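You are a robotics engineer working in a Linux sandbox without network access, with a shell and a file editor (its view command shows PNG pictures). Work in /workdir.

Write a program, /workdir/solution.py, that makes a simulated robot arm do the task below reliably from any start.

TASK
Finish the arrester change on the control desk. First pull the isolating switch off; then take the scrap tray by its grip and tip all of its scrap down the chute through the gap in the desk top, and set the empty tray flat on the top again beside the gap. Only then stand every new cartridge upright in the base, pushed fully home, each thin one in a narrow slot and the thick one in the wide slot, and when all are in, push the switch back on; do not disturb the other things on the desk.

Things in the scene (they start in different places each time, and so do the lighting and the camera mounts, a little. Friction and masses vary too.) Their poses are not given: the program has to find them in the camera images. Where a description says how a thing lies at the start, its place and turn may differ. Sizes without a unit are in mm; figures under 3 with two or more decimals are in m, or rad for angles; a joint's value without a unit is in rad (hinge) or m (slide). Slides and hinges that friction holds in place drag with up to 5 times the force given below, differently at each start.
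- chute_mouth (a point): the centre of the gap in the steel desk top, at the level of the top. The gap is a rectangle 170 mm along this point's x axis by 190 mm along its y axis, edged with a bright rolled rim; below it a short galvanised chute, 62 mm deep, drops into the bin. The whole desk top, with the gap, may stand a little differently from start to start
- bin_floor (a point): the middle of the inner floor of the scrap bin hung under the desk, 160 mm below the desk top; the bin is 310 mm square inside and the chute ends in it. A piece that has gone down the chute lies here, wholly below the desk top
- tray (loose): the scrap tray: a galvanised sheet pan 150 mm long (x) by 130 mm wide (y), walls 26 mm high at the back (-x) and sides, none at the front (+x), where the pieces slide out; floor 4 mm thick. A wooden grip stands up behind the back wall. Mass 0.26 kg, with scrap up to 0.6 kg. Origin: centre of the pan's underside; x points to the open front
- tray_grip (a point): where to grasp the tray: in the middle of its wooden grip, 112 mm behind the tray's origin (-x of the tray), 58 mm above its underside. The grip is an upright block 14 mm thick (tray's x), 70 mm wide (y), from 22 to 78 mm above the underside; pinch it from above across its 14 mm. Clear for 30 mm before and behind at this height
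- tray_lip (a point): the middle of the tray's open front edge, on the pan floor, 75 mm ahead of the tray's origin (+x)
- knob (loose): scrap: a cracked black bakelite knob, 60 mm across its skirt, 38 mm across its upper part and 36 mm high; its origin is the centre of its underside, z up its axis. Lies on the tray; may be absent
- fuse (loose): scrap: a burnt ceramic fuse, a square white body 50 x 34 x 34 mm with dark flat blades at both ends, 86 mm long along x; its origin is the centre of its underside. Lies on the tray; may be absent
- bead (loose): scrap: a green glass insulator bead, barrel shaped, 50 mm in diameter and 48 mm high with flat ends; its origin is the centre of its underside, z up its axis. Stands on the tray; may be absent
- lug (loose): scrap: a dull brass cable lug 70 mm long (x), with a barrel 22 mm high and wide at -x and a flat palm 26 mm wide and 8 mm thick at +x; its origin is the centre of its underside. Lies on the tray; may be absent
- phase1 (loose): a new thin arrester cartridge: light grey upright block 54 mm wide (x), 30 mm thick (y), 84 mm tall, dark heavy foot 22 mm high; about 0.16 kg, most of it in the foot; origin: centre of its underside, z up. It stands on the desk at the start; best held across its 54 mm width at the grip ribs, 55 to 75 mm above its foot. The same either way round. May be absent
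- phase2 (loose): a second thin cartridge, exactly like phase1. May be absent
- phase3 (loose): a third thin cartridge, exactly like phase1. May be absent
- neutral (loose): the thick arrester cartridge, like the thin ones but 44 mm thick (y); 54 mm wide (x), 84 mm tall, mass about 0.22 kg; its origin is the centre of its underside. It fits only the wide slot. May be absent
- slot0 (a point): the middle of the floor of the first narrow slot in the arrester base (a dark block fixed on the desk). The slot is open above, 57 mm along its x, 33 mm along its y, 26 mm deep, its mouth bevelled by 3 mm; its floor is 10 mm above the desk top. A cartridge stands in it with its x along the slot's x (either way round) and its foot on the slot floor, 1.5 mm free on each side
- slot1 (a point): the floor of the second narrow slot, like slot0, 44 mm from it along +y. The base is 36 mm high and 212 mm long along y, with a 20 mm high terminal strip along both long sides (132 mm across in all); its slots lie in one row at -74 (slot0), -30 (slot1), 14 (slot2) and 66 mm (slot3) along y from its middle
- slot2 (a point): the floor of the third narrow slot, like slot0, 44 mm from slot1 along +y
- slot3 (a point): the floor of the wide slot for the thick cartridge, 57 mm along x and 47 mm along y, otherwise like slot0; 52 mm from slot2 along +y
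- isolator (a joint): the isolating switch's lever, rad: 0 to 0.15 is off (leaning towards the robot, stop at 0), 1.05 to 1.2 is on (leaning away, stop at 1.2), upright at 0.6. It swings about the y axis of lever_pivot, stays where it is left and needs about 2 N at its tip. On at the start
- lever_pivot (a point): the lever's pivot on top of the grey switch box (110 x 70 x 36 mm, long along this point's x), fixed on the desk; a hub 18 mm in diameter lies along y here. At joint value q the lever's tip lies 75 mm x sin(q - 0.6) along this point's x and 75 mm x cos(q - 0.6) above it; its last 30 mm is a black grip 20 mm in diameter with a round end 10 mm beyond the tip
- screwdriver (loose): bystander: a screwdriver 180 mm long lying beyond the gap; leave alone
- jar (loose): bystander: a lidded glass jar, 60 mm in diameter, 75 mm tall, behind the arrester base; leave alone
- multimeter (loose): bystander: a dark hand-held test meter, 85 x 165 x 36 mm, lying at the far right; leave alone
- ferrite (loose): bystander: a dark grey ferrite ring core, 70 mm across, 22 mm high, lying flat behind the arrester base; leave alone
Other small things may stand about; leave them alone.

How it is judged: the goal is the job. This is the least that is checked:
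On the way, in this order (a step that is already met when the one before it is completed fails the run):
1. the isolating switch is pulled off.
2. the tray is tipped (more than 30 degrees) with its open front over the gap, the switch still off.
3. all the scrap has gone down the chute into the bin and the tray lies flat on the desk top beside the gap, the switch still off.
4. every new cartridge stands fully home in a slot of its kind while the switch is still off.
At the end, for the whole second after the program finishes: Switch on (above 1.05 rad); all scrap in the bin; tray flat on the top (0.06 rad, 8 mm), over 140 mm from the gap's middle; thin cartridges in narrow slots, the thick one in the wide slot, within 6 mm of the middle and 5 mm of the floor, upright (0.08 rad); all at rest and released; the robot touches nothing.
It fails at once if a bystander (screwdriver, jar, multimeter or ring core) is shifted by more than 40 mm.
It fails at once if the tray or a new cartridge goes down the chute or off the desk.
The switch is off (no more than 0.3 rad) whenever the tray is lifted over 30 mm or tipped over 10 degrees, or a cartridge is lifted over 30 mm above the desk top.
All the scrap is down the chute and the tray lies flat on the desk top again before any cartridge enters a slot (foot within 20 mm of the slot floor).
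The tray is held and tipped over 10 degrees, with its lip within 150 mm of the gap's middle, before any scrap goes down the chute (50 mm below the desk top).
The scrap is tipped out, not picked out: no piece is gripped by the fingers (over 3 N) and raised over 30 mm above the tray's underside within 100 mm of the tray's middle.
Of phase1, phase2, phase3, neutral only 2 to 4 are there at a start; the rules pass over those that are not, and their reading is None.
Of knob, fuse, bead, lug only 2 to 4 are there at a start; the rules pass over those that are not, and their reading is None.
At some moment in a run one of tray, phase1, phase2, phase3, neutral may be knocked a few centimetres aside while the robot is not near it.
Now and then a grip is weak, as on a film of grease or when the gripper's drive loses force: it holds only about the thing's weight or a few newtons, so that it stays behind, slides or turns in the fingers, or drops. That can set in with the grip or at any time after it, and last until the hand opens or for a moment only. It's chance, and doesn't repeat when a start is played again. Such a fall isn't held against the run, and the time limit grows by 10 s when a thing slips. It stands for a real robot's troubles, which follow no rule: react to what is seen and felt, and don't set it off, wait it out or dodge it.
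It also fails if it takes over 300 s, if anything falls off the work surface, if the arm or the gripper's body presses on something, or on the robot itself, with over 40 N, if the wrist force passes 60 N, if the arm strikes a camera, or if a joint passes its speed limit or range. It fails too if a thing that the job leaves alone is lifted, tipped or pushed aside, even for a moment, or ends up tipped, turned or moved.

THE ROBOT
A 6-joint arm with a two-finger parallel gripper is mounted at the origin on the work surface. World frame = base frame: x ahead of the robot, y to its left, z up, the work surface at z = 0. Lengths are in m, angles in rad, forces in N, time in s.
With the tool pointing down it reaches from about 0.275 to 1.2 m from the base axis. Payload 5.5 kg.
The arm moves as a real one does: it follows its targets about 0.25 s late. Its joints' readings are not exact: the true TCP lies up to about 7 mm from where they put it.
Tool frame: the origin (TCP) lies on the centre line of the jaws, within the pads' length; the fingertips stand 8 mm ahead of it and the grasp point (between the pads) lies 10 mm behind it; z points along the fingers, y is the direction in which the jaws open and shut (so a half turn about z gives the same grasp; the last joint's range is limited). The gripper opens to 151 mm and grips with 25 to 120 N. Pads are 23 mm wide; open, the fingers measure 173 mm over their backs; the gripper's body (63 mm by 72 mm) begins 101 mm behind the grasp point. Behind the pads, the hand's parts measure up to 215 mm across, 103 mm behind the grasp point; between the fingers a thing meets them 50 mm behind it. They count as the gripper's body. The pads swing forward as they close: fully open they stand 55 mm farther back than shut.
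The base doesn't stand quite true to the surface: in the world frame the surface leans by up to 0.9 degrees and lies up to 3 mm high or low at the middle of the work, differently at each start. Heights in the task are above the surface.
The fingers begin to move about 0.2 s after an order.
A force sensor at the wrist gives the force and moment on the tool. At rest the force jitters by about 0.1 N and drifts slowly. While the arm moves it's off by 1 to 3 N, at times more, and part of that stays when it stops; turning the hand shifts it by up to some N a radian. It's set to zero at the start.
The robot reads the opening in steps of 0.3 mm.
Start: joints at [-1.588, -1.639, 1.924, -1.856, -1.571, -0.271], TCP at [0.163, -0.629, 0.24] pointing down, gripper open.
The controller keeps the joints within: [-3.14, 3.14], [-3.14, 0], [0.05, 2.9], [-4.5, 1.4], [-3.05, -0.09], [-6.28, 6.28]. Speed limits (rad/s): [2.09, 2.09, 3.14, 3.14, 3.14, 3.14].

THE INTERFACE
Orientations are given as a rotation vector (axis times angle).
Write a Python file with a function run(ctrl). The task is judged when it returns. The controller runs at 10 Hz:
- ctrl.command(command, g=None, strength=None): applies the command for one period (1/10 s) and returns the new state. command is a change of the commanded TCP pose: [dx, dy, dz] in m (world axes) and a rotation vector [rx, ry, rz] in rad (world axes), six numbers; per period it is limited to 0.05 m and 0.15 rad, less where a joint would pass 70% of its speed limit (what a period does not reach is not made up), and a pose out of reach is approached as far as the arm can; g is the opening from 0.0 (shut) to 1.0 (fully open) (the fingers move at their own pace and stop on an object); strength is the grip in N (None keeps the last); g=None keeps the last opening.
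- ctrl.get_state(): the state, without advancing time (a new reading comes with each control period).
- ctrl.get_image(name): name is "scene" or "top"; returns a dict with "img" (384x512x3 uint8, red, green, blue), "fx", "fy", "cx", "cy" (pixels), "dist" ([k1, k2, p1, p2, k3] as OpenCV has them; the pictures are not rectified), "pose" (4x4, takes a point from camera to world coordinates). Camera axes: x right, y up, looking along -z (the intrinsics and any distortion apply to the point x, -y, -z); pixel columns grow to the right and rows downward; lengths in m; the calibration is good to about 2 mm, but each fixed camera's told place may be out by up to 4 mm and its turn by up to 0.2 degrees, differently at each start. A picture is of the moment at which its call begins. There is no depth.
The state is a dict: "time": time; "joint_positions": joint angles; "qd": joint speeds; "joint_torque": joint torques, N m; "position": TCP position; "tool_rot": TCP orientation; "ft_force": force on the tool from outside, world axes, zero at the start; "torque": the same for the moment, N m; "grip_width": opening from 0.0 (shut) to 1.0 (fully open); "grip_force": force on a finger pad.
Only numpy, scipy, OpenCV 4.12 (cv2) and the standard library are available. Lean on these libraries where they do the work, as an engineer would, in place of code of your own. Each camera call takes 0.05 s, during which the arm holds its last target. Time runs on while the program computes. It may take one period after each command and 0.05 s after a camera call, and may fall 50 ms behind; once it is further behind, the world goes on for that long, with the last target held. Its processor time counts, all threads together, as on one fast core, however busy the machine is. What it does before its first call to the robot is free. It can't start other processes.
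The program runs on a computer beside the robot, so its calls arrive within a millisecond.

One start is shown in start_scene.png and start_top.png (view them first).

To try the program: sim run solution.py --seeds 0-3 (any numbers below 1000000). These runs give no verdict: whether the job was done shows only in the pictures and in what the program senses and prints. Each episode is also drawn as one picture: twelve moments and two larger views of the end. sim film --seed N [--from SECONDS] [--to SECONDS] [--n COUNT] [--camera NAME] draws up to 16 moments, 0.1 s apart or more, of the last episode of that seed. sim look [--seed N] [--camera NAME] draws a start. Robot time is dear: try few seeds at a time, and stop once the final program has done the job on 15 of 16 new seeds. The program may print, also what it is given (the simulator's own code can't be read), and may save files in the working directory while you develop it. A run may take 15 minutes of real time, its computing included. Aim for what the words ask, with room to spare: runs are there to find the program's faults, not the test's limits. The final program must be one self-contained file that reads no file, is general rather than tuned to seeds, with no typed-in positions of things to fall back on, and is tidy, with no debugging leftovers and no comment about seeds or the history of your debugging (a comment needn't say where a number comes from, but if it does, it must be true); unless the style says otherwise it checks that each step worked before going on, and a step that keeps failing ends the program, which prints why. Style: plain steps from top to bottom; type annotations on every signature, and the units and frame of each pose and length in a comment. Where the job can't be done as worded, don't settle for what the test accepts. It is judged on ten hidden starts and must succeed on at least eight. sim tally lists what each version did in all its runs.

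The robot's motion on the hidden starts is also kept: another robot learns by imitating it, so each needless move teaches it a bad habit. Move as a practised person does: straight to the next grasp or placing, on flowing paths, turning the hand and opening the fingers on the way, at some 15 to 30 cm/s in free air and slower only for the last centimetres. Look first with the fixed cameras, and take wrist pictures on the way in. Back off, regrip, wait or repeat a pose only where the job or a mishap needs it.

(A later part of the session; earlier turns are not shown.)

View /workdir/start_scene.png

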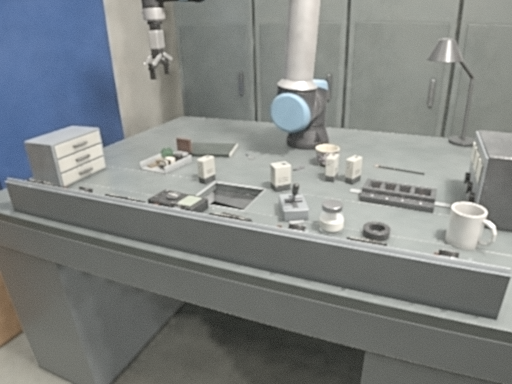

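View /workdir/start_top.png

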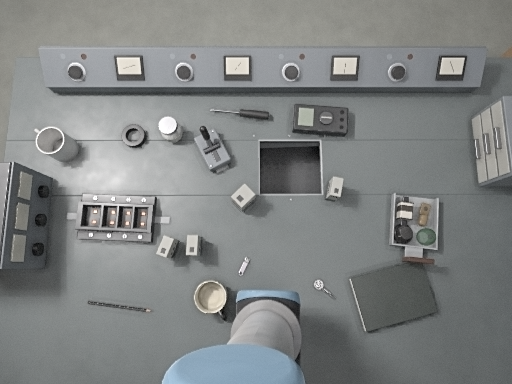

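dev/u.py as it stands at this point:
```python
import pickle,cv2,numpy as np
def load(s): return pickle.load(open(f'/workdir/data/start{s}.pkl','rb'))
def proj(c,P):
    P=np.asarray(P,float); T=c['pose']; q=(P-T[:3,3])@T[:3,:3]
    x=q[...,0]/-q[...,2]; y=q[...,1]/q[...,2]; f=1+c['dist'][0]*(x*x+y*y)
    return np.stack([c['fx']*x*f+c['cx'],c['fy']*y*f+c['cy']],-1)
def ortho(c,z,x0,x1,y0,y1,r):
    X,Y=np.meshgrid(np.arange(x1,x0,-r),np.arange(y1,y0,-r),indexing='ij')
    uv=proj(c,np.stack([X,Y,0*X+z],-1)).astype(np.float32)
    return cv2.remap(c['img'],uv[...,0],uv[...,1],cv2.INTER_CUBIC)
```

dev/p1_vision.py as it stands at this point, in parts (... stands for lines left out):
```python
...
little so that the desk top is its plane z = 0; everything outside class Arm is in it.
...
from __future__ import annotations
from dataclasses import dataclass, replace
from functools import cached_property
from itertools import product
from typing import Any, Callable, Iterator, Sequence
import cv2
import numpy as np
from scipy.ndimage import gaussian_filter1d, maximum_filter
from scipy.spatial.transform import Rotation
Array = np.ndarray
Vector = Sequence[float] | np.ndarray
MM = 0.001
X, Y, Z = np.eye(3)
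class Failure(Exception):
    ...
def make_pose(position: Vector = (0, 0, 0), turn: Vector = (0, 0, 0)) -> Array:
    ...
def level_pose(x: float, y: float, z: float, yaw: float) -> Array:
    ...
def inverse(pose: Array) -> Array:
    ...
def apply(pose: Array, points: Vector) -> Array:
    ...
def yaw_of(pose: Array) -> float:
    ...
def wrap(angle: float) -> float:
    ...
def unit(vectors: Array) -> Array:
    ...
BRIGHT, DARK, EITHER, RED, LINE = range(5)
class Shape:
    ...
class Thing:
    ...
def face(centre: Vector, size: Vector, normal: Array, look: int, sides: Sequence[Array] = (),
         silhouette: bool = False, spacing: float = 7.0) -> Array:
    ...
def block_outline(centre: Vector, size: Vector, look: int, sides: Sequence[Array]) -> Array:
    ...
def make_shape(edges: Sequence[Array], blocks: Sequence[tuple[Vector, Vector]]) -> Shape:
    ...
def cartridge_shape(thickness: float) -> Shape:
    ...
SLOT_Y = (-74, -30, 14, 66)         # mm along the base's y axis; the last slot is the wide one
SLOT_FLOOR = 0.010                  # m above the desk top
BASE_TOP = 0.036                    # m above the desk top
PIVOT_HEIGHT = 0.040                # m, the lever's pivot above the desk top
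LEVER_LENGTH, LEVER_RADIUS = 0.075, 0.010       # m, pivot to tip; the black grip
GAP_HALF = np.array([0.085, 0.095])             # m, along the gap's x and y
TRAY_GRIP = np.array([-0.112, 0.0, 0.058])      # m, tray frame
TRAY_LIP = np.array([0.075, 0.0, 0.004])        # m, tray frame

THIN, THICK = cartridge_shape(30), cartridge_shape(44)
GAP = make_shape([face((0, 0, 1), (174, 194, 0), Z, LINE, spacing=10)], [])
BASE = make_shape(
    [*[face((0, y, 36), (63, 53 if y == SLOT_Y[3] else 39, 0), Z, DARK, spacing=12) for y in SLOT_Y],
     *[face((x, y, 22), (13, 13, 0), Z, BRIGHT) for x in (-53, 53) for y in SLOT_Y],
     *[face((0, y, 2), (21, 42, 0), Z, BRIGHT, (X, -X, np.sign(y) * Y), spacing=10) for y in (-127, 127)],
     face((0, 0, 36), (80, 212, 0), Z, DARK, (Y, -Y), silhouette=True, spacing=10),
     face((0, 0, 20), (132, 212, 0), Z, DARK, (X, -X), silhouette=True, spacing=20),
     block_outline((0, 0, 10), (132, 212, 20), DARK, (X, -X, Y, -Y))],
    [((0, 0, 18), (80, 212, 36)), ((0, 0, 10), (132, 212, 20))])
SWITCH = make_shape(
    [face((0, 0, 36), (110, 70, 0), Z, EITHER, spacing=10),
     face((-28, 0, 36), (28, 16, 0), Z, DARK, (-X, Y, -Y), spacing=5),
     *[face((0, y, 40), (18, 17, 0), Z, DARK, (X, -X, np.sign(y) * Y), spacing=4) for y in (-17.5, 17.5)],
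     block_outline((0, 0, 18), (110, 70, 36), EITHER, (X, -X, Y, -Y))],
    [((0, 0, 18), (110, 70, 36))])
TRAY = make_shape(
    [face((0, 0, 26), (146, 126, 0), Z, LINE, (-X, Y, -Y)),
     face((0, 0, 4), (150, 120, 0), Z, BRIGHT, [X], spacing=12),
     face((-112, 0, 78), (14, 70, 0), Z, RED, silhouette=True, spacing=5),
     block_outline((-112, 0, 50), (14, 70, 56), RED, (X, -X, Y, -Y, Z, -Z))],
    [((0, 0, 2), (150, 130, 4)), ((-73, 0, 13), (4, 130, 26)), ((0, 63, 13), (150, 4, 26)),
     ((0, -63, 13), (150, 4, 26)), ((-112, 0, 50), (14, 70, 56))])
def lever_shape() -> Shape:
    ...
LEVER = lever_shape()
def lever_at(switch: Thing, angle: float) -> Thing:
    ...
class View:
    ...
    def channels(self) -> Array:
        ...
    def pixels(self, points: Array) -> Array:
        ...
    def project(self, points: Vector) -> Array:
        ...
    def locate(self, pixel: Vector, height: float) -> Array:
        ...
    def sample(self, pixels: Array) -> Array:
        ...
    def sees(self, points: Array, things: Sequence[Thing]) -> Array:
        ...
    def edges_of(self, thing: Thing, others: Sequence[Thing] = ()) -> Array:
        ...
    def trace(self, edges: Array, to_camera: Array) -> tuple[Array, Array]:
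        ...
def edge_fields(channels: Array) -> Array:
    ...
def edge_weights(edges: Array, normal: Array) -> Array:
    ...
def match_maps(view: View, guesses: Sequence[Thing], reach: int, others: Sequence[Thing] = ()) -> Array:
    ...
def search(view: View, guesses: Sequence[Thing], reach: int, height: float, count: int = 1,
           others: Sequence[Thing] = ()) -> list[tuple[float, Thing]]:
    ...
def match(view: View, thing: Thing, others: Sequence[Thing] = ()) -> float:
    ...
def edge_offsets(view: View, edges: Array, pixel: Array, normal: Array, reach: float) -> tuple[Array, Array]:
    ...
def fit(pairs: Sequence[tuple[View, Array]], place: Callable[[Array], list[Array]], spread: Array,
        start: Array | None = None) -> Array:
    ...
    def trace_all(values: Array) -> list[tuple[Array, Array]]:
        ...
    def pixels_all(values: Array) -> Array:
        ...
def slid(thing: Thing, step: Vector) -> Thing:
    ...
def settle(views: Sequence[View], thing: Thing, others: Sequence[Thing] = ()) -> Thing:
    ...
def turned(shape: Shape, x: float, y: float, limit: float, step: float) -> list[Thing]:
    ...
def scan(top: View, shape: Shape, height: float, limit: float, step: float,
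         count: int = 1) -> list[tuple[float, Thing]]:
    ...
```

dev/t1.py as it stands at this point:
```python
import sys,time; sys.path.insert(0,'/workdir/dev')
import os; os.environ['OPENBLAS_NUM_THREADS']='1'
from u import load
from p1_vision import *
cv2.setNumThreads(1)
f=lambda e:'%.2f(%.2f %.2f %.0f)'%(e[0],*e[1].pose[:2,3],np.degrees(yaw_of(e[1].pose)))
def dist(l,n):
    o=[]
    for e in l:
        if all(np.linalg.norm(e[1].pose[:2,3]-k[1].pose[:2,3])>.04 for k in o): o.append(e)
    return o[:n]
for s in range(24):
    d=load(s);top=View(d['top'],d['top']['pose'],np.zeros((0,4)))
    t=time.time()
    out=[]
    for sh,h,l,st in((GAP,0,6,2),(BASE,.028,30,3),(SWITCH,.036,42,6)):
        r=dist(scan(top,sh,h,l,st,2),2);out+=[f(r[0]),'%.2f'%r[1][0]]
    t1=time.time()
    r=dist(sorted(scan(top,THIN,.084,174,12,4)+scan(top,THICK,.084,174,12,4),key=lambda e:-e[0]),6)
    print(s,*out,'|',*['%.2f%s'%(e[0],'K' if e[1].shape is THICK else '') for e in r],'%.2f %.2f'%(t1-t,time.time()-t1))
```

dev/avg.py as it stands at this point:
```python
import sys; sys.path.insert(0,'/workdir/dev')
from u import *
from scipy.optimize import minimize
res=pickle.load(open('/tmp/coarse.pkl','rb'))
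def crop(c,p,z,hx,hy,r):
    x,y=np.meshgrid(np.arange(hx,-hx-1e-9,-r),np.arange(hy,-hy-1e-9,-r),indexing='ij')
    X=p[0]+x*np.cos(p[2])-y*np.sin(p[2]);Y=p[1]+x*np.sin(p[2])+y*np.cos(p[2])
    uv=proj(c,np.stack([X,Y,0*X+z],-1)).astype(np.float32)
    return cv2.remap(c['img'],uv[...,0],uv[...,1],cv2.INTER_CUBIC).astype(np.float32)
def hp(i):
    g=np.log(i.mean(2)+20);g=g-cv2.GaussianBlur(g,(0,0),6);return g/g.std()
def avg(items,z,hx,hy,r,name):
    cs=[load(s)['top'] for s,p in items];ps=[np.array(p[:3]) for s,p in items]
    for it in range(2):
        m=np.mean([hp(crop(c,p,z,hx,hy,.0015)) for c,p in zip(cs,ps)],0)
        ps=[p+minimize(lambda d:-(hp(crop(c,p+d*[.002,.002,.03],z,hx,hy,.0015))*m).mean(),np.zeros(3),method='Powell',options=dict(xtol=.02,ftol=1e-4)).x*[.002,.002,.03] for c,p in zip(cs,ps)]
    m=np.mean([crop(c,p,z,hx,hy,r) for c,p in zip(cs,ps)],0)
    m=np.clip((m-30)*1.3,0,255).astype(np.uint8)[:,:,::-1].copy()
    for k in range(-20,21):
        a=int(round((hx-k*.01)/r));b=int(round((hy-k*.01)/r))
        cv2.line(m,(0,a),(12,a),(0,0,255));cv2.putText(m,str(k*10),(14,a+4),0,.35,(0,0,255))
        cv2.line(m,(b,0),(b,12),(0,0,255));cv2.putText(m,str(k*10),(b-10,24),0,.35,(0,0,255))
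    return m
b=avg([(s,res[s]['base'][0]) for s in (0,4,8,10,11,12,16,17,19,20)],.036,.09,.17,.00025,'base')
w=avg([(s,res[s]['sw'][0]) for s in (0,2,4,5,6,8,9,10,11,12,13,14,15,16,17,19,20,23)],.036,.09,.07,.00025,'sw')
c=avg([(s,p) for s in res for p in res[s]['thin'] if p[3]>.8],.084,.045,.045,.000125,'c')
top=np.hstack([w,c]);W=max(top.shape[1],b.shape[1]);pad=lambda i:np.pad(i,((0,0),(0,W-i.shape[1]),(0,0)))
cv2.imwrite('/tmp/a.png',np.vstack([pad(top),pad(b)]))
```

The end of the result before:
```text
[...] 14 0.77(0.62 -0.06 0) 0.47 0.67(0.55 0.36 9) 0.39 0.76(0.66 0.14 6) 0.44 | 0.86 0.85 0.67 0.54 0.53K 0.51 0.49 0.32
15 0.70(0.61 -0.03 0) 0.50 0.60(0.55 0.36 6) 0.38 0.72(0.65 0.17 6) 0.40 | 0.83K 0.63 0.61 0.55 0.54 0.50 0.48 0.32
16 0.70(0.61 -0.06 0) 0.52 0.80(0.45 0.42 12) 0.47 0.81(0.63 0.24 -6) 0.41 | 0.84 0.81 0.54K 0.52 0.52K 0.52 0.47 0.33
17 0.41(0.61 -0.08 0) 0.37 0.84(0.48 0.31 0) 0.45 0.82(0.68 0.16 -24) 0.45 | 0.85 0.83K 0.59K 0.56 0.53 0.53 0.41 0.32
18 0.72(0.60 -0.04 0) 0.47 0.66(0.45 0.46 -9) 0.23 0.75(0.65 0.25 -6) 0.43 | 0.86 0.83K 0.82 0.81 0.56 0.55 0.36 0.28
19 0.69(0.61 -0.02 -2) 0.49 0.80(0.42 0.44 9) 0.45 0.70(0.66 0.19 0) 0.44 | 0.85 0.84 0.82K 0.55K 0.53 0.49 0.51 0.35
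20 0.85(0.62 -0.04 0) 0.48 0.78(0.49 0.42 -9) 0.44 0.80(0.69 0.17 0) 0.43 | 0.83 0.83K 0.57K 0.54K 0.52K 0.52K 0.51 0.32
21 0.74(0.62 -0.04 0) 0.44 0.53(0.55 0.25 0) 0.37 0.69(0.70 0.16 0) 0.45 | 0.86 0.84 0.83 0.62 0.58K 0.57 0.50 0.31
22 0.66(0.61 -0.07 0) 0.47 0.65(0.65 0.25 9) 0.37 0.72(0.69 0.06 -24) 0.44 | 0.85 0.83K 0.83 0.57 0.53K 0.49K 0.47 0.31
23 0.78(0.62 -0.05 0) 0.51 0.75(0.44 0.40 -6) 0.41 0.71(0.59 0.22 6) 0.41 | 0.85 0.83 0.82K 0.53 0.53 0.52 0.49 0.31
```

```bash
cd /workdir; python3 - <<'E'
s=open('dev/p1_vision.py').read()
s=s.replace('''GAP = make_shape([face((0, 0, 1), (174, 194, 0), Z, LINE, spacing=10)], [])''','''GAP = make_shape([face((0, 0, 1), (174, 194, 0), Z, LINE, spacing=20),
                  face((0, 0, 1), (168, 188, 0), Z, DARK, spacing=10)], [])''')
s+='''

def find_tray(top: View, others: Sequence[Thing] = ()) -> tuple[float, Thing]:
    """The tray and its match: tried at every yaw about each patch that could be its wooden grip."""
    red = cv2.GaussianBlur(top.channels[..., 1], (0, 0), 1.0)
    _, _, stats, centres = cv2.connectedComponentsWithStats((red > np.median(red) + 25).astype(np.uint8))
    found = []
    for centre in centres[(stats[:, 4] > 25) & (stats[:, 4] < 900)]:
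        grip = top.locate(centre, TRAY_GRIP[2])
        if 0.1 < grip[0] < 0.85 and abs(grip[1]) < 0.7:
            guesses = [Thing(TRAY, level_pose(*grip[:2], 0, yaw) @ make_pose(TRAY_GRIP[0] * -X))
                       for yaw in np.radians(np.arange(0, 360, 4))]
            found += search(top, guesses, 4, 0.04, others=others)
    return max(found, key=lambda entry: entry[0])
'''
open('dev/p1_vision.py','w').write(s)
E
cat > dev/t1.py <<'E'
import sys,time; sys.path.insert(0,'/workdir/dev')
import os; os.environ['OPENBLAS_NUM_THREADS']='1'
from u import load
from p1_vision import *
cv2.setNumThreads(1)
f=lambda e:'%.2f(%.2f %.2f %.0f)'%(e[0],*e[1].pose[:2,3],np.degrees(yaw_of(e[1].pose)))
def dist(l,n):
    o=[]
    for e in l:
        if all(np.linalg.norm(e[1].pose[:2,3]-k[1].pose[:2,3])>.03 for k in o): o.append(e)
    return o[:n]
for s in range(24):
    d=load(s);top=View(d['top'],d['top']['pose'],np.zeros((0,4)))
    out=[]
    r=dist(scan(top,GAP,0,6,2,2),2);out+=[f(r[0]),'%.2f'%r[1][0]]
    t=time.time();out+=[f(find_tray(top))];t1=time.time()
    r=dist(sorted(scan(top,THIN,.084,174,12,4)+scan(top,THICK,.084,174,12,4),key=lambda e:-e[0]),5)
    o=[]
    for sc,th in r:
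        th=settle([top],th)
        g=np.array([[[x,y,.084] for x in(-.02,-.01,0,.023) for y in(-.009,0,.009)]+[[.012,0,.084]]])
        v=top.sample(top.project(apply(th.pose,g)))[0,:,0]
        o.append('%.2f/%.2f%s[%.0f %.0f %.0f]'%(sc,match(top,th),'K' if th.shape is THICK else '',v[:-1].min(),v[:-1].max(),v[-1]))
    print(s,*out,'|',*o,'%.2f'%(t1-t))
E
python3 dev/t1.py
```

```text
0 0.81(0.62 -0.06 0) 0.46 0.84(0.45 -0.31 44) | 0.85/0.86[200 223 95] 0.85/0.86[201 222 102] 0.57/0.30K[107 178 117] 0.53/0.41K[57 113 62] 0.53/0.32[120 218 122] 0.34
1 0.80(0.61 -0.01 0) 0.43 0.84(0.53 -0.36 -112) | 0.86/0.83K[221 233 119] 0.83/0.86[226 243 119] 0.82/0.84[214 238 124] 0.80/0.65[211 223 112] 0.55/0.39[97 197 84] 0.34
2 0.84(0.61 -0.06 -2) 0.47 0.86(0.43 -0.22 96) | 0.86/0.87[189 204 91] 0.84/0.88[189 201 87] 0.82/0.68[194 205 99] 0.58/0.49[79 238 106] 0.57/0.55[45 136 26] 0.28
3 0.75(0.62 -0.08 0) 0.54 0.78(0.49 -0.39 -148) | 0.85/0.86[212 231 105] 0.84/0.87[213 226 119] 0.82/0.85K[210 228 122] 0.81/0.84[200 217 97] 0.62/0.62[85 151 120] 0.33
4 0.69(0.62 -0.05 0) 0.49 0.66(0.55 -0.37 -84) | 0.86/0.87[188 215 91] 0.85/0.76[158 183 71] 0.63/0.66[56 157 68] 0.58/0.39K[72 149 113] 0.57/0.55K[94 180 92] 0.27
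5 0.81(0.62 -0.03 0) 0.41 0.74(0.56 -0.37 -128) | 0.86/0.86[192 213 96] 0.84/0.72K[206 219 109] 0.83/0.84[189 203 81] 0.70/0.83[209 229 125] 0.55/0.38[39 135 34] 0.37
6 0.85(0.61 -0.06 0) 0.49 0.68(0.45 -0.28 160) | 0.85/0.86[162 175 77] 0.84/0.85[187 210 99] 0.84/0.86K[192 223 122] 0.57/0.17[61 111 67] 0.57/0.81[206 218 103] 0.22
7 0.89(0.61 -0.03 0) 0.45 0.72(0.49 -0.40 24) | 0.86/0.87[216 229 118] 0.85/0.87[212 225 114] 0.82/0.78K[213 230 113] 0.65/0.64K[88 131 57] 0.61/0.27[59 152 49] 0.30
8 0.84(0.60 -0.02 0) 0.49 0.82(0.53 -0.39 60) | 0.86/0.87[164 187 81] 0.86/0.87[190 209 96] 0.84/0.87[176 186 83] 0.55/0.28[45 163 68] 0.54/0.35K[171 181 171] 0.10
9 0.74(0.63 -0.06 0) 0.53 0.72(0.49 -0.34 100) | 0.86/0.86[213 227 113] 0.80/0.83K[206 223 105] 0.58/0.43[54 164 101] 0.57/0.30K[45 179 110] 0.53/0.33[111 257 127] 0.33
10 0.75(0.62 -0.07 0) 0.51 0.80(0.49 -0.29 168) | 0.84/0.87[203 221 106] 0.81/0.85K[191 210 103] 0.66/0.59[89 134 86] 0.58/0.51[79 128 85] 0.57/0.32[83 188 59] 0.19
11 0.82(0.59 -0.05 0) 0.40 0.77(0.48 -0.39 -40) | 0.85/0.86[232 247 131] 0.84/0.84K[224 248 122] 0.60/0.54K[96 148 88] 0.59/0.42[87 131 64] 0.58/0.57[40 140 61] 0.34
12 0.90(0.60 -0.02 0) 0.46 0.70(0.50 -0.38 -160) | 0.86/0.86[206 219 98] 0.84/0.80[216 230 125] 0.53/0.59K[174 192 124] 0.52/0.44K[162 196 194] 0.52/0.47K[50 121 44] 0.28
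13 0.85(0.61 -0.06 0) 0.54 0.76(0.49 -0.31 124) | 0.87/0.88[195 209 104] 0.82/0.81K[197 208 123] 0.61/0.45[96 148 61] 0.57/0.37[90 162 48] 0.54/0.45[70 199 51] 0.38
14 0.89(0.62 -0.06 0) 0.49 0.76(0.49 -0.29 136) | 0.86/0.88[192 206 89] 0.85/0.87[190 207 99] 0.67/0.36[34 131 77] 0.54/0.36[78 204 66] 0.53/0.46K[95 169 142] 0.22
15 0.81(0.61 -0.03 0) 0.61 0.67(0.46 -0.26 80) | 0.83/0.83K[210 232 125] 0.63/0.33[106 145 99] 0.61/0.78[206 220 114] 0.55/0.45[81 140 66] 0.54/0.41[82 190 85] 0.28
16 0.85(0.61 -0.06 0) 0.45 0.82(0.49 -0.42 -132) | 0.84/0.82[200 214 94] 0.81/0.86[208 223 109] 0.54/0.47K[104 218 89] 0.52/0.45[53 114 44] 0.52/0.39K[189 200 189] 0.10
17 0.69(0.61 -0.07 0) 0.49 0.74(0.44 -0.30 -76) | 0.85/0.82[212 227 120] 0.83/0.85K[203 219 106] 0.59/0.47K[85 127 50] 0.56/0.36[135 177 123] 0.53/0.33[91 180 95] 0.15
18 0.86(0.60 -0.04 0) 0.47 0.85(0.50 -0.32 88) | 0.86/0.86[196 224 100] 0.83/0.85K[214 232 119] 0.82/0.84[216 237 104] 0.81/0.76[214 235 104] 0.56/0.49[60 227 50] 0.25
19 0.86(0.61 -0.02 -2) 0.42 0.75(0.52 -0.34 84) | 0.85/0.85[198 212 123] 0.84/0.87[187 200 94] 0.82/0.85K[178 196 96] 0.55/0.40K[169 182 171] 0.53/0.55[45 107 41] 0.11
20 0.90(0.62 -0.04 0) 0.40 0.61(0.54 -0.32 92) | 0.83/0.84[185 206 90] 0.83/0.86K[193 218 104] 0.57/0.39K[128 173 111] 0.54/0.40K[183 191 181] 0.52/0.32K[63 219 82] 0.25
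21 0.89(0.62 -0.04 0) 0.50 0.86(0.52 -0.37 48) | 0.86/0.87[197 207 109] 0.84/0.86[199 214 110] 0.83/0.86[198 215 96] 0.62/0.47[79 150 100] 0.58/0.52K[149 213 167] 0.34
22 0.78(0.61 -0.07 0) 0.60 0.82(0.46 -0.39 -104) | 0.85/0.86[219 235 119] 0.83/0.84K[212 235 113] 0.83/0.75[223 238 125] 0.57/0.56[97 208 95] 0.53/0.37K[192 202 192] 0.35
23 0.91(0.62 -0.05 0) 0.46 0.82(0.44 -0.28 152) | 0.85/0.86[203 215 108] 0.83/0.86[210 227 113] 0.82/0.86K[208 226 122] 0.53/0.27[117 158 127] 0.53/0.42[48 206 74] 0.33
```

```bash
cd /workdir; cat >> dev/p1_vision.py <<'E'


def brightness(view: View, thing: Thing, points: Sequence[Vector]) -> Array:
    """Grey levels at points given in mm in the thing's frame."""
    return view.sample(view.project(apply(thing.pose, np.array([points]) * MM)))[0, :, 0]


def find_cartridges(top: View) -> list[Thing]:
    """Every cartridge that stands in view: an even, light top face with a dark window."""
    found = []
    for shape in (THIN, THICK):
        lid = replace(shape, edges=shape.edges[shape.edges[:, 8] == 1])
        found += [(score, replace(guess, shape=shape)) for score, guess in scan(top, lid, 0.084, 174, 12, 4)]
    cartridges: list[Thing] = []
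    for score, guess in sorted(found, key=lambda entry: -entry[0]):
        if score > 0.6 and all(distance(guess, other) > 0.028 for other in cartridges):
            cartridge = settle([top], guess)
            window, *lid = brightness(top, cartridge, [(12, 0, 84), *product((-20, -10, 0), (-9, 0, 9), [84])])
            if min(lid) > 0.78 * max(lid) and window < 0.72 * min(lid):
                cartridges.append(cartridge)
    return cartridges


def distance(one: Thing, other: Thing) -> float:
    """Distance (m) between two things' origins, along the desk."""
    return float(np.linalg.norm(one.pose[:2, 3] - other.pose[:2, 3]))


def register(top: View, scene: View, things: Sequence[Thing]) -> tuple[Array, Array, Array, list[Thing]]:
    """Fit the desk's lean, both cameras' errors and the things' places to both pictures at once.

    Takes views posed in the world frame. Returns the desk's pose in the world frame, the top
    and scene cameras' poses in the desk frame, and the things in the desk frame (m).
    """
    def frames(values: Array) -> tuple[Array, Array, Array]:
        middle = make_pose(things[0].pose[:3, 3])
        desk = middle @ make_pose(values[0] * Z, (*values[1:3], 0)) @ inverse(middle)
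        return desk, *(inverse(desk) @ view.pose @ make_pose(error[:3], error[3:])
                       for view, error in zip((top, scene), values[3:15].reshape(2, 6)))

    def moved(values: Array) -> list[Thing]:
        return [slid(thing, step) for thing, step in zip(things, values[15:].reshape(-1, 3))]

    def place(values: Array) -> list[Array]:
        poses = [thing.pose for thing in moved(values)]
        return [camera @ pose for camera in map(inverse, frames(values)[1:]) for pose in poses]

    spread = np.array([0.003, 0.007, 0.007, *([0.002] * 3 + [0.0017] * 3) * 2, *[0.01, 0.01, 0.1] * len(things)])
    reach = 7   # pixels by which the scene picture may be off at first
    overall = sum(match_maps(scene, [thing], reach, things)[0] for thing in things)
    row, column = np.subtract(np.unravel_index(overall.argmax(), overall.shape), reach)
    start = np.zeros(len(spread))
    start[12:14] = row / scene.shot["fy"], column / scene.shot["fx"]
    pairs = [(view, view.edges_of(thing, things)) for view in (top, scene) for thing in things]
    values = fit(pairs, place, spread, start)
    return *frames(values), moved(values)
E
cat > dev/draw.py <<'E'
import cv2,numpy as np
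def overlay(S,view,things,box=None,k=4,others=None):
    img=view.shot['img'][:,:,::-1]
    big=cv2.resize(img,None,fx=k,fy=k,interpolation=cv2.INTER_CUBIC)
    for t in things:
        e=view.edges_of(t,things if others is None else others)
        for p in view.project(S.apply(t.pose,e[:,:3])):
            cv2.circle(big,tuple(np.rint(((p+.5)*k-.5)*8).astype(int).tolist()),7,(0,0,255),-1,cv2.LINE_AA,3)
    if box: big=big[box[1]*k:box[3]*k,box[0]*k:box[2]*k]
    return big
E
cat > dev/t2.py <<'E'
import sys,time; sys.path.insert(0,'/workdir/dev')
import os; os.environ['OPENBLAS_NUM_THREADS']='1'
from u import load
import p1_vision as S
from p1_vision import *
from draw import overlay
cv2.setNumThreads(1);np.set_printoptions(precision=2,suppress=True,linewidth=200)
ims={};pp=[]
for s in range(24):
    d=load(s);top,scene=[View(d[n],d[n]['pose'],np.zeros((0,4))) for n in('top','scene')]
    t=time.time()
    th=[settle([top],scan(top,*a)[0][1]) for a in((GAP,0,6,2),(BASE,.028,30,3),(SWITCH,.036,42,6))]+[settle([top],find_tray(top)[1])]+find_cartridges(top)
    t1=time.time()
    desk,a,b,th=register(top,scene,th)
    t2=time.time()
    ea=inverse(top.pose)@desk@a;eb=inverse(scene.pose)@desk@b
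    top=replace(top,pose=a);scene=replace(scene,pose=b)
    # lever fit
    sw=th[2];lv=lever_at(sw,1.2)
    v=fit([(w,w.edges_of(lv)) for w in(top,scene)],lambda v:[inverse(w.pose)@make_pose(v[0]*Z)@lever_at(sw,1.2+v[1]).pose for w in(top,scene)],np.array([.005,.1]));pp.append(v)
    print(s,''.join('K' if c.shape is THICK else 'n' for c in th[4:]),'%.2f %.2f'%(t1-t,t2-t1),'tilt',np.degrees(cv2.Rodrigues(desk[:3,:3])[0].ravel()[:2]),'h %.1f'%(1000*apply(desk,(.55,0,0))[2]),'top',ea[:3,3]*1e3,np.degrees(cv2.Rodrigues(ea[:3,:3])[0].ravel()),'sc',eb[:3,3]*1e3,np.degrees(cv2.Rodrigues(eb[:3,:3])[0].ravel()),np.array([match(scene,t,th) for t in th]),v*[1000,1])
    ims[s]=np.vstack([overlay(S,top,th+[lv],(70,100,470,280)),overlay(S,scene,th+[lv],(90,125,490,245))])
print(np.median(pp,0)*1000)
cv2.imwrite('/tmp/a.png',np.vstack([ims[4],ims[22]]))
E
python3 dev/t2.py
```

View /tmp/a.png

```text
0 nn 1.15 0.04 tilt [0.5  0.19] h 3.5 top [ 0.07 -0.66  1.46] [-0.01  0.02 -0.  ] sc [-0.56 -2.81  0.09] [-0.11  0.04 -0.04] [0.08 0.63 0.47 0.79 0.64 0.66] [-0.43  0.01]
1 Knnn 1.12 0.06 tilt [0.2  0.41] h -2.8 top [1.33 0.2  0.36] [ 0.   -0.04 -0.01] sc [1.98 0.7  0.96] [ 0.02 -0.08 -0.04] [0.69 0.68 0.29 0.69 0.73 0.48 0.55 0.55] [ 0.05 -0.  ]
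2 nnn 1.05 0.05 tilt [0.87 0.43] h -2.2 top [ 0.   -0.86  0.73] [-0.02  0.04 -0.02] sc [-1.02  0.49  1.38] [ 0.06  0.1  -0.08] [0.56 0.6  0.55 0.75 0.54 0.56 0.59] [-2.34  0.07]
3 nnKn 1.11 0.06 tilt [ 0.12 -0.38] h -3.3 top [ 0.07 -0.73  0.48] [-0.05  0.01 -0.  ] sc [-0.39  0.46  1.34] [ 0.04  0.03 -0.02] [0.12 0.56 0.57 0.77 0.67 0.6  0.57 0.62] [-0.38  0.02]
4 nn 0.97 0.05 tilt [-0.18  0.57] h 0.5 top [-0.07  0.56  1.49] [0.04 0.01 0.01] sc [-0.   -1.26 -1.07] [-0.09 -0.01 -0.01] [0.49 0.49 0.65 0.67 0.45 0.54] [-1.73  0.05]
5 nnKn 1.06 0.06 tilt [0.6  0.31] h -2.8 top [0.22 0.47 1.84] [ 0.   -0.01  0.05] sc [ 0.45 -0.3  -0.23] [-0.05 -0.05 -0.06] [0.54 0.46 0.44 0.74 0.55 0.64 0.63 0.51] [-1.45  0.05]
6 nnKn 0.96 0.05 tilt [-0.13  0.82] h -1.2 top [ 0.27 -0.59  0.18] [-0.02  0.    0.03] sc [-0.02  0.2   1.42] [-0.03 -0.02 -0.03] [0.72 0.49 0.64 0.7  0.48 0.32 0.63 0.52] [ 1.04 -0.04]
7 nnK 1.03 0.05 tilt [0.57 0.02] h -0.5 top [-0.11 -0.42  1.34] [-0.03  0.05 -0.  ] sc [-0.61 -1.14  0.38] [-0.04  0.06 -0.07] [0.26 0.63 0.53 0.75 0.6  0.67 0.7 ] [-1.66  0.07]
8 nnn 0.73 0.05 tilt [-0.15  0.42] h -2.1 top [-0.44 -0.15  0.34] [-0.01  0.02  0.01] sc [-0.74  0.72  0.22] [ 0.01  0.03 -0.  ] [0.52 0.53 0.49 0.54 0.53 0.58 0.5 ] [-1.3   0.01]
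9 nK 1.07 0.04 tilt [0.03 0.38] h -0.8 top [-0.12 -1.22  0.48] [-0.06  0.05  0.01] sc [-1.14 -0.29  1.59] [-0.02  0.06 -0.05] [0.56 0.66 0.4  0.66 0.56 0.63] [ 3.23 -0.13]
10 nK 0.93 0.04 tilt [0.16 0.9 ] h -0.5 top [-0.42 -0.95 -0.81] [-0.03  0.04  0.03] sc [-1.1   1.15  1.64] [ 0.03  0.05 -0.05] [0.46 0.41 0.47 0.64 0.56 0.62] [-0.61  0.03]
11 nK 1.05 0.05 tilt [-0.28  0.36] h -2.9 top [0.42 0.72 1.2 ] [ 0.02 -0.01 -0.01] sc [ 0.81  0.22 -0.53] [-0.02 -0.03 -0.01] [0.7  0.69 0.47 0.56 0.49 0.58] [-2.46  0.07]
12 nn 0.97 0.04 tilt [-0.33 -0.22] h -3.5 top [ 0.36 -0.3   0.79] [-0.04  0.01  0.  ] sc [0.13 0.35 0.91] [ 0.01 -0.01 -0.01] [0.71 0.68 0.53 0.43 0.6  0.61] [-0.04 -0.01]
13 nK 1.01 0.04 tilt [0.2  0.94] h -0.3 top [ 0.19 -1.05 -0.49] [-0.04  0.01 -0.02] sc [-0.36  0.59  1.95] [ 0.    0.05 -0.04] [0.53 0.71 0.53 0.71 0.6  0.61] [ 0.03 -0.  ]
14 nnn 0.89 0.05 tilt [-0.2  -0.42] h -1.6 top [ 0.98 -0.46  0.29] [-0.01  0.03  0.04] sc [ 0.84 -0.27  0.89] [ 0.04 -0.07 -0.06] [0.39 0.52 0.48 0.64 0.61 0.62 0.13] [ 1.14 -0.06]
15 nK 0.98 0.05 tilt [0.64 0.06] h -4.1 top [ 0.46 -0.07  0.87] [ 0.   -0.01 -0.01] sc [0.58 0.93 0.76] [ 0.07 -0.01 -0.05] [0.36 0.53 0.52 0.78 0.65 0.69] [-0.74  0.03]
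16 nnK 0.78 0.05 tilt [-0.3   0.54] h -1.6 top [-0.95  0.17  0.29] [-0.    0.09  0.01] sc [-1.69  0.69 -0.4 ] [ 0.    0.09 -0.04] [ 0.39  0.58  0.52  0.7   0.55  0.6  -0.05] [-0.96  0.06]
17 nK 0.81 0.04 tilt [0.6  0.02] h -2.2 top [1.48 0.84 1.01] [ 0.04 -0.06 -0.  ] sc [ 2.35  0.3  -0.25] [ 0.03 -0.1  -0.04] [0.38 0.61 0.59 0.76 0.54 0.67] [ 3.09 -0.07]
18 nnKn 0.94 0.05 tilt [-0.   -0.39] h -2.4 top [ 0.11 -1.67 -0.69] [-0.08 -0.01 -0.01] sc [-0.63  0.78  2.77] [0.06 0.04 0.01] [0.65 0.5  0.61 0.73 0.55 0.66 0.68 0.52] [-1.95  0.05]
19 nnK 0.70 0.05 tilt [0.43 0.08] h -1.6 top [ 0.55 -0.26  2.1 ] [-0.02 -0.02 -0.  ] sc [ 0.46 -1.59  0.56] [-0.09 -0.01 -0.03] [0.68 0.6  0.66 0.66 0.48 0.54 0.67] [ 0.45 -0.03]
20 nK 0.86 0.04 tilt [-0.51  0.16] h -0.7 top [ 0.32 -0.65 -0.01] [-0.04  0.02 -0.02] sc [-0.07 -0.11  1.04] [-0.02  0.03 -0.01] [0.77 0.74 0.6  0.49 0.61 0.68] [-1.26  0.04]
21 nnn 0.98 0.05 tilt [-0.2   0.76] h 1.7 top [ 1.46 -1.16 -0.37] [-0.06  0.    0.  ] sc [ 0.68 -0.95  2.42] [-0.06 -0.02 -0.07] [0.2  0.65 0.52 0.77 0.64 0.68 0.67] [ 2.14 -0.07]
22 nnK 1.01 0.05 tilt [-0.06  0.59] h -1.1 top [-0.68 -0.84 -0.11] [-0.03  0.06 -0.01] sc [-1.56  0.56  1.15] [ 0.01  0.1  -0.03] [0.57 0.68 0.58 0.72 0.66 0.64 0.71] [-0.05 -0.01]
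23 nnK 0.95 0.04 tilt [-0.32  0.19] h -0.0 top [-0.6  -0.6   0.89] [-0.03  0.1  -0.03] sc [-1.65 -0.9   0.24] [-0.04  0.13 -0.04] [0.52 0.61 0.54 0.76 0.59 0.71 0.75] [-1.1   0.04]
[-0.52 15.55]
```

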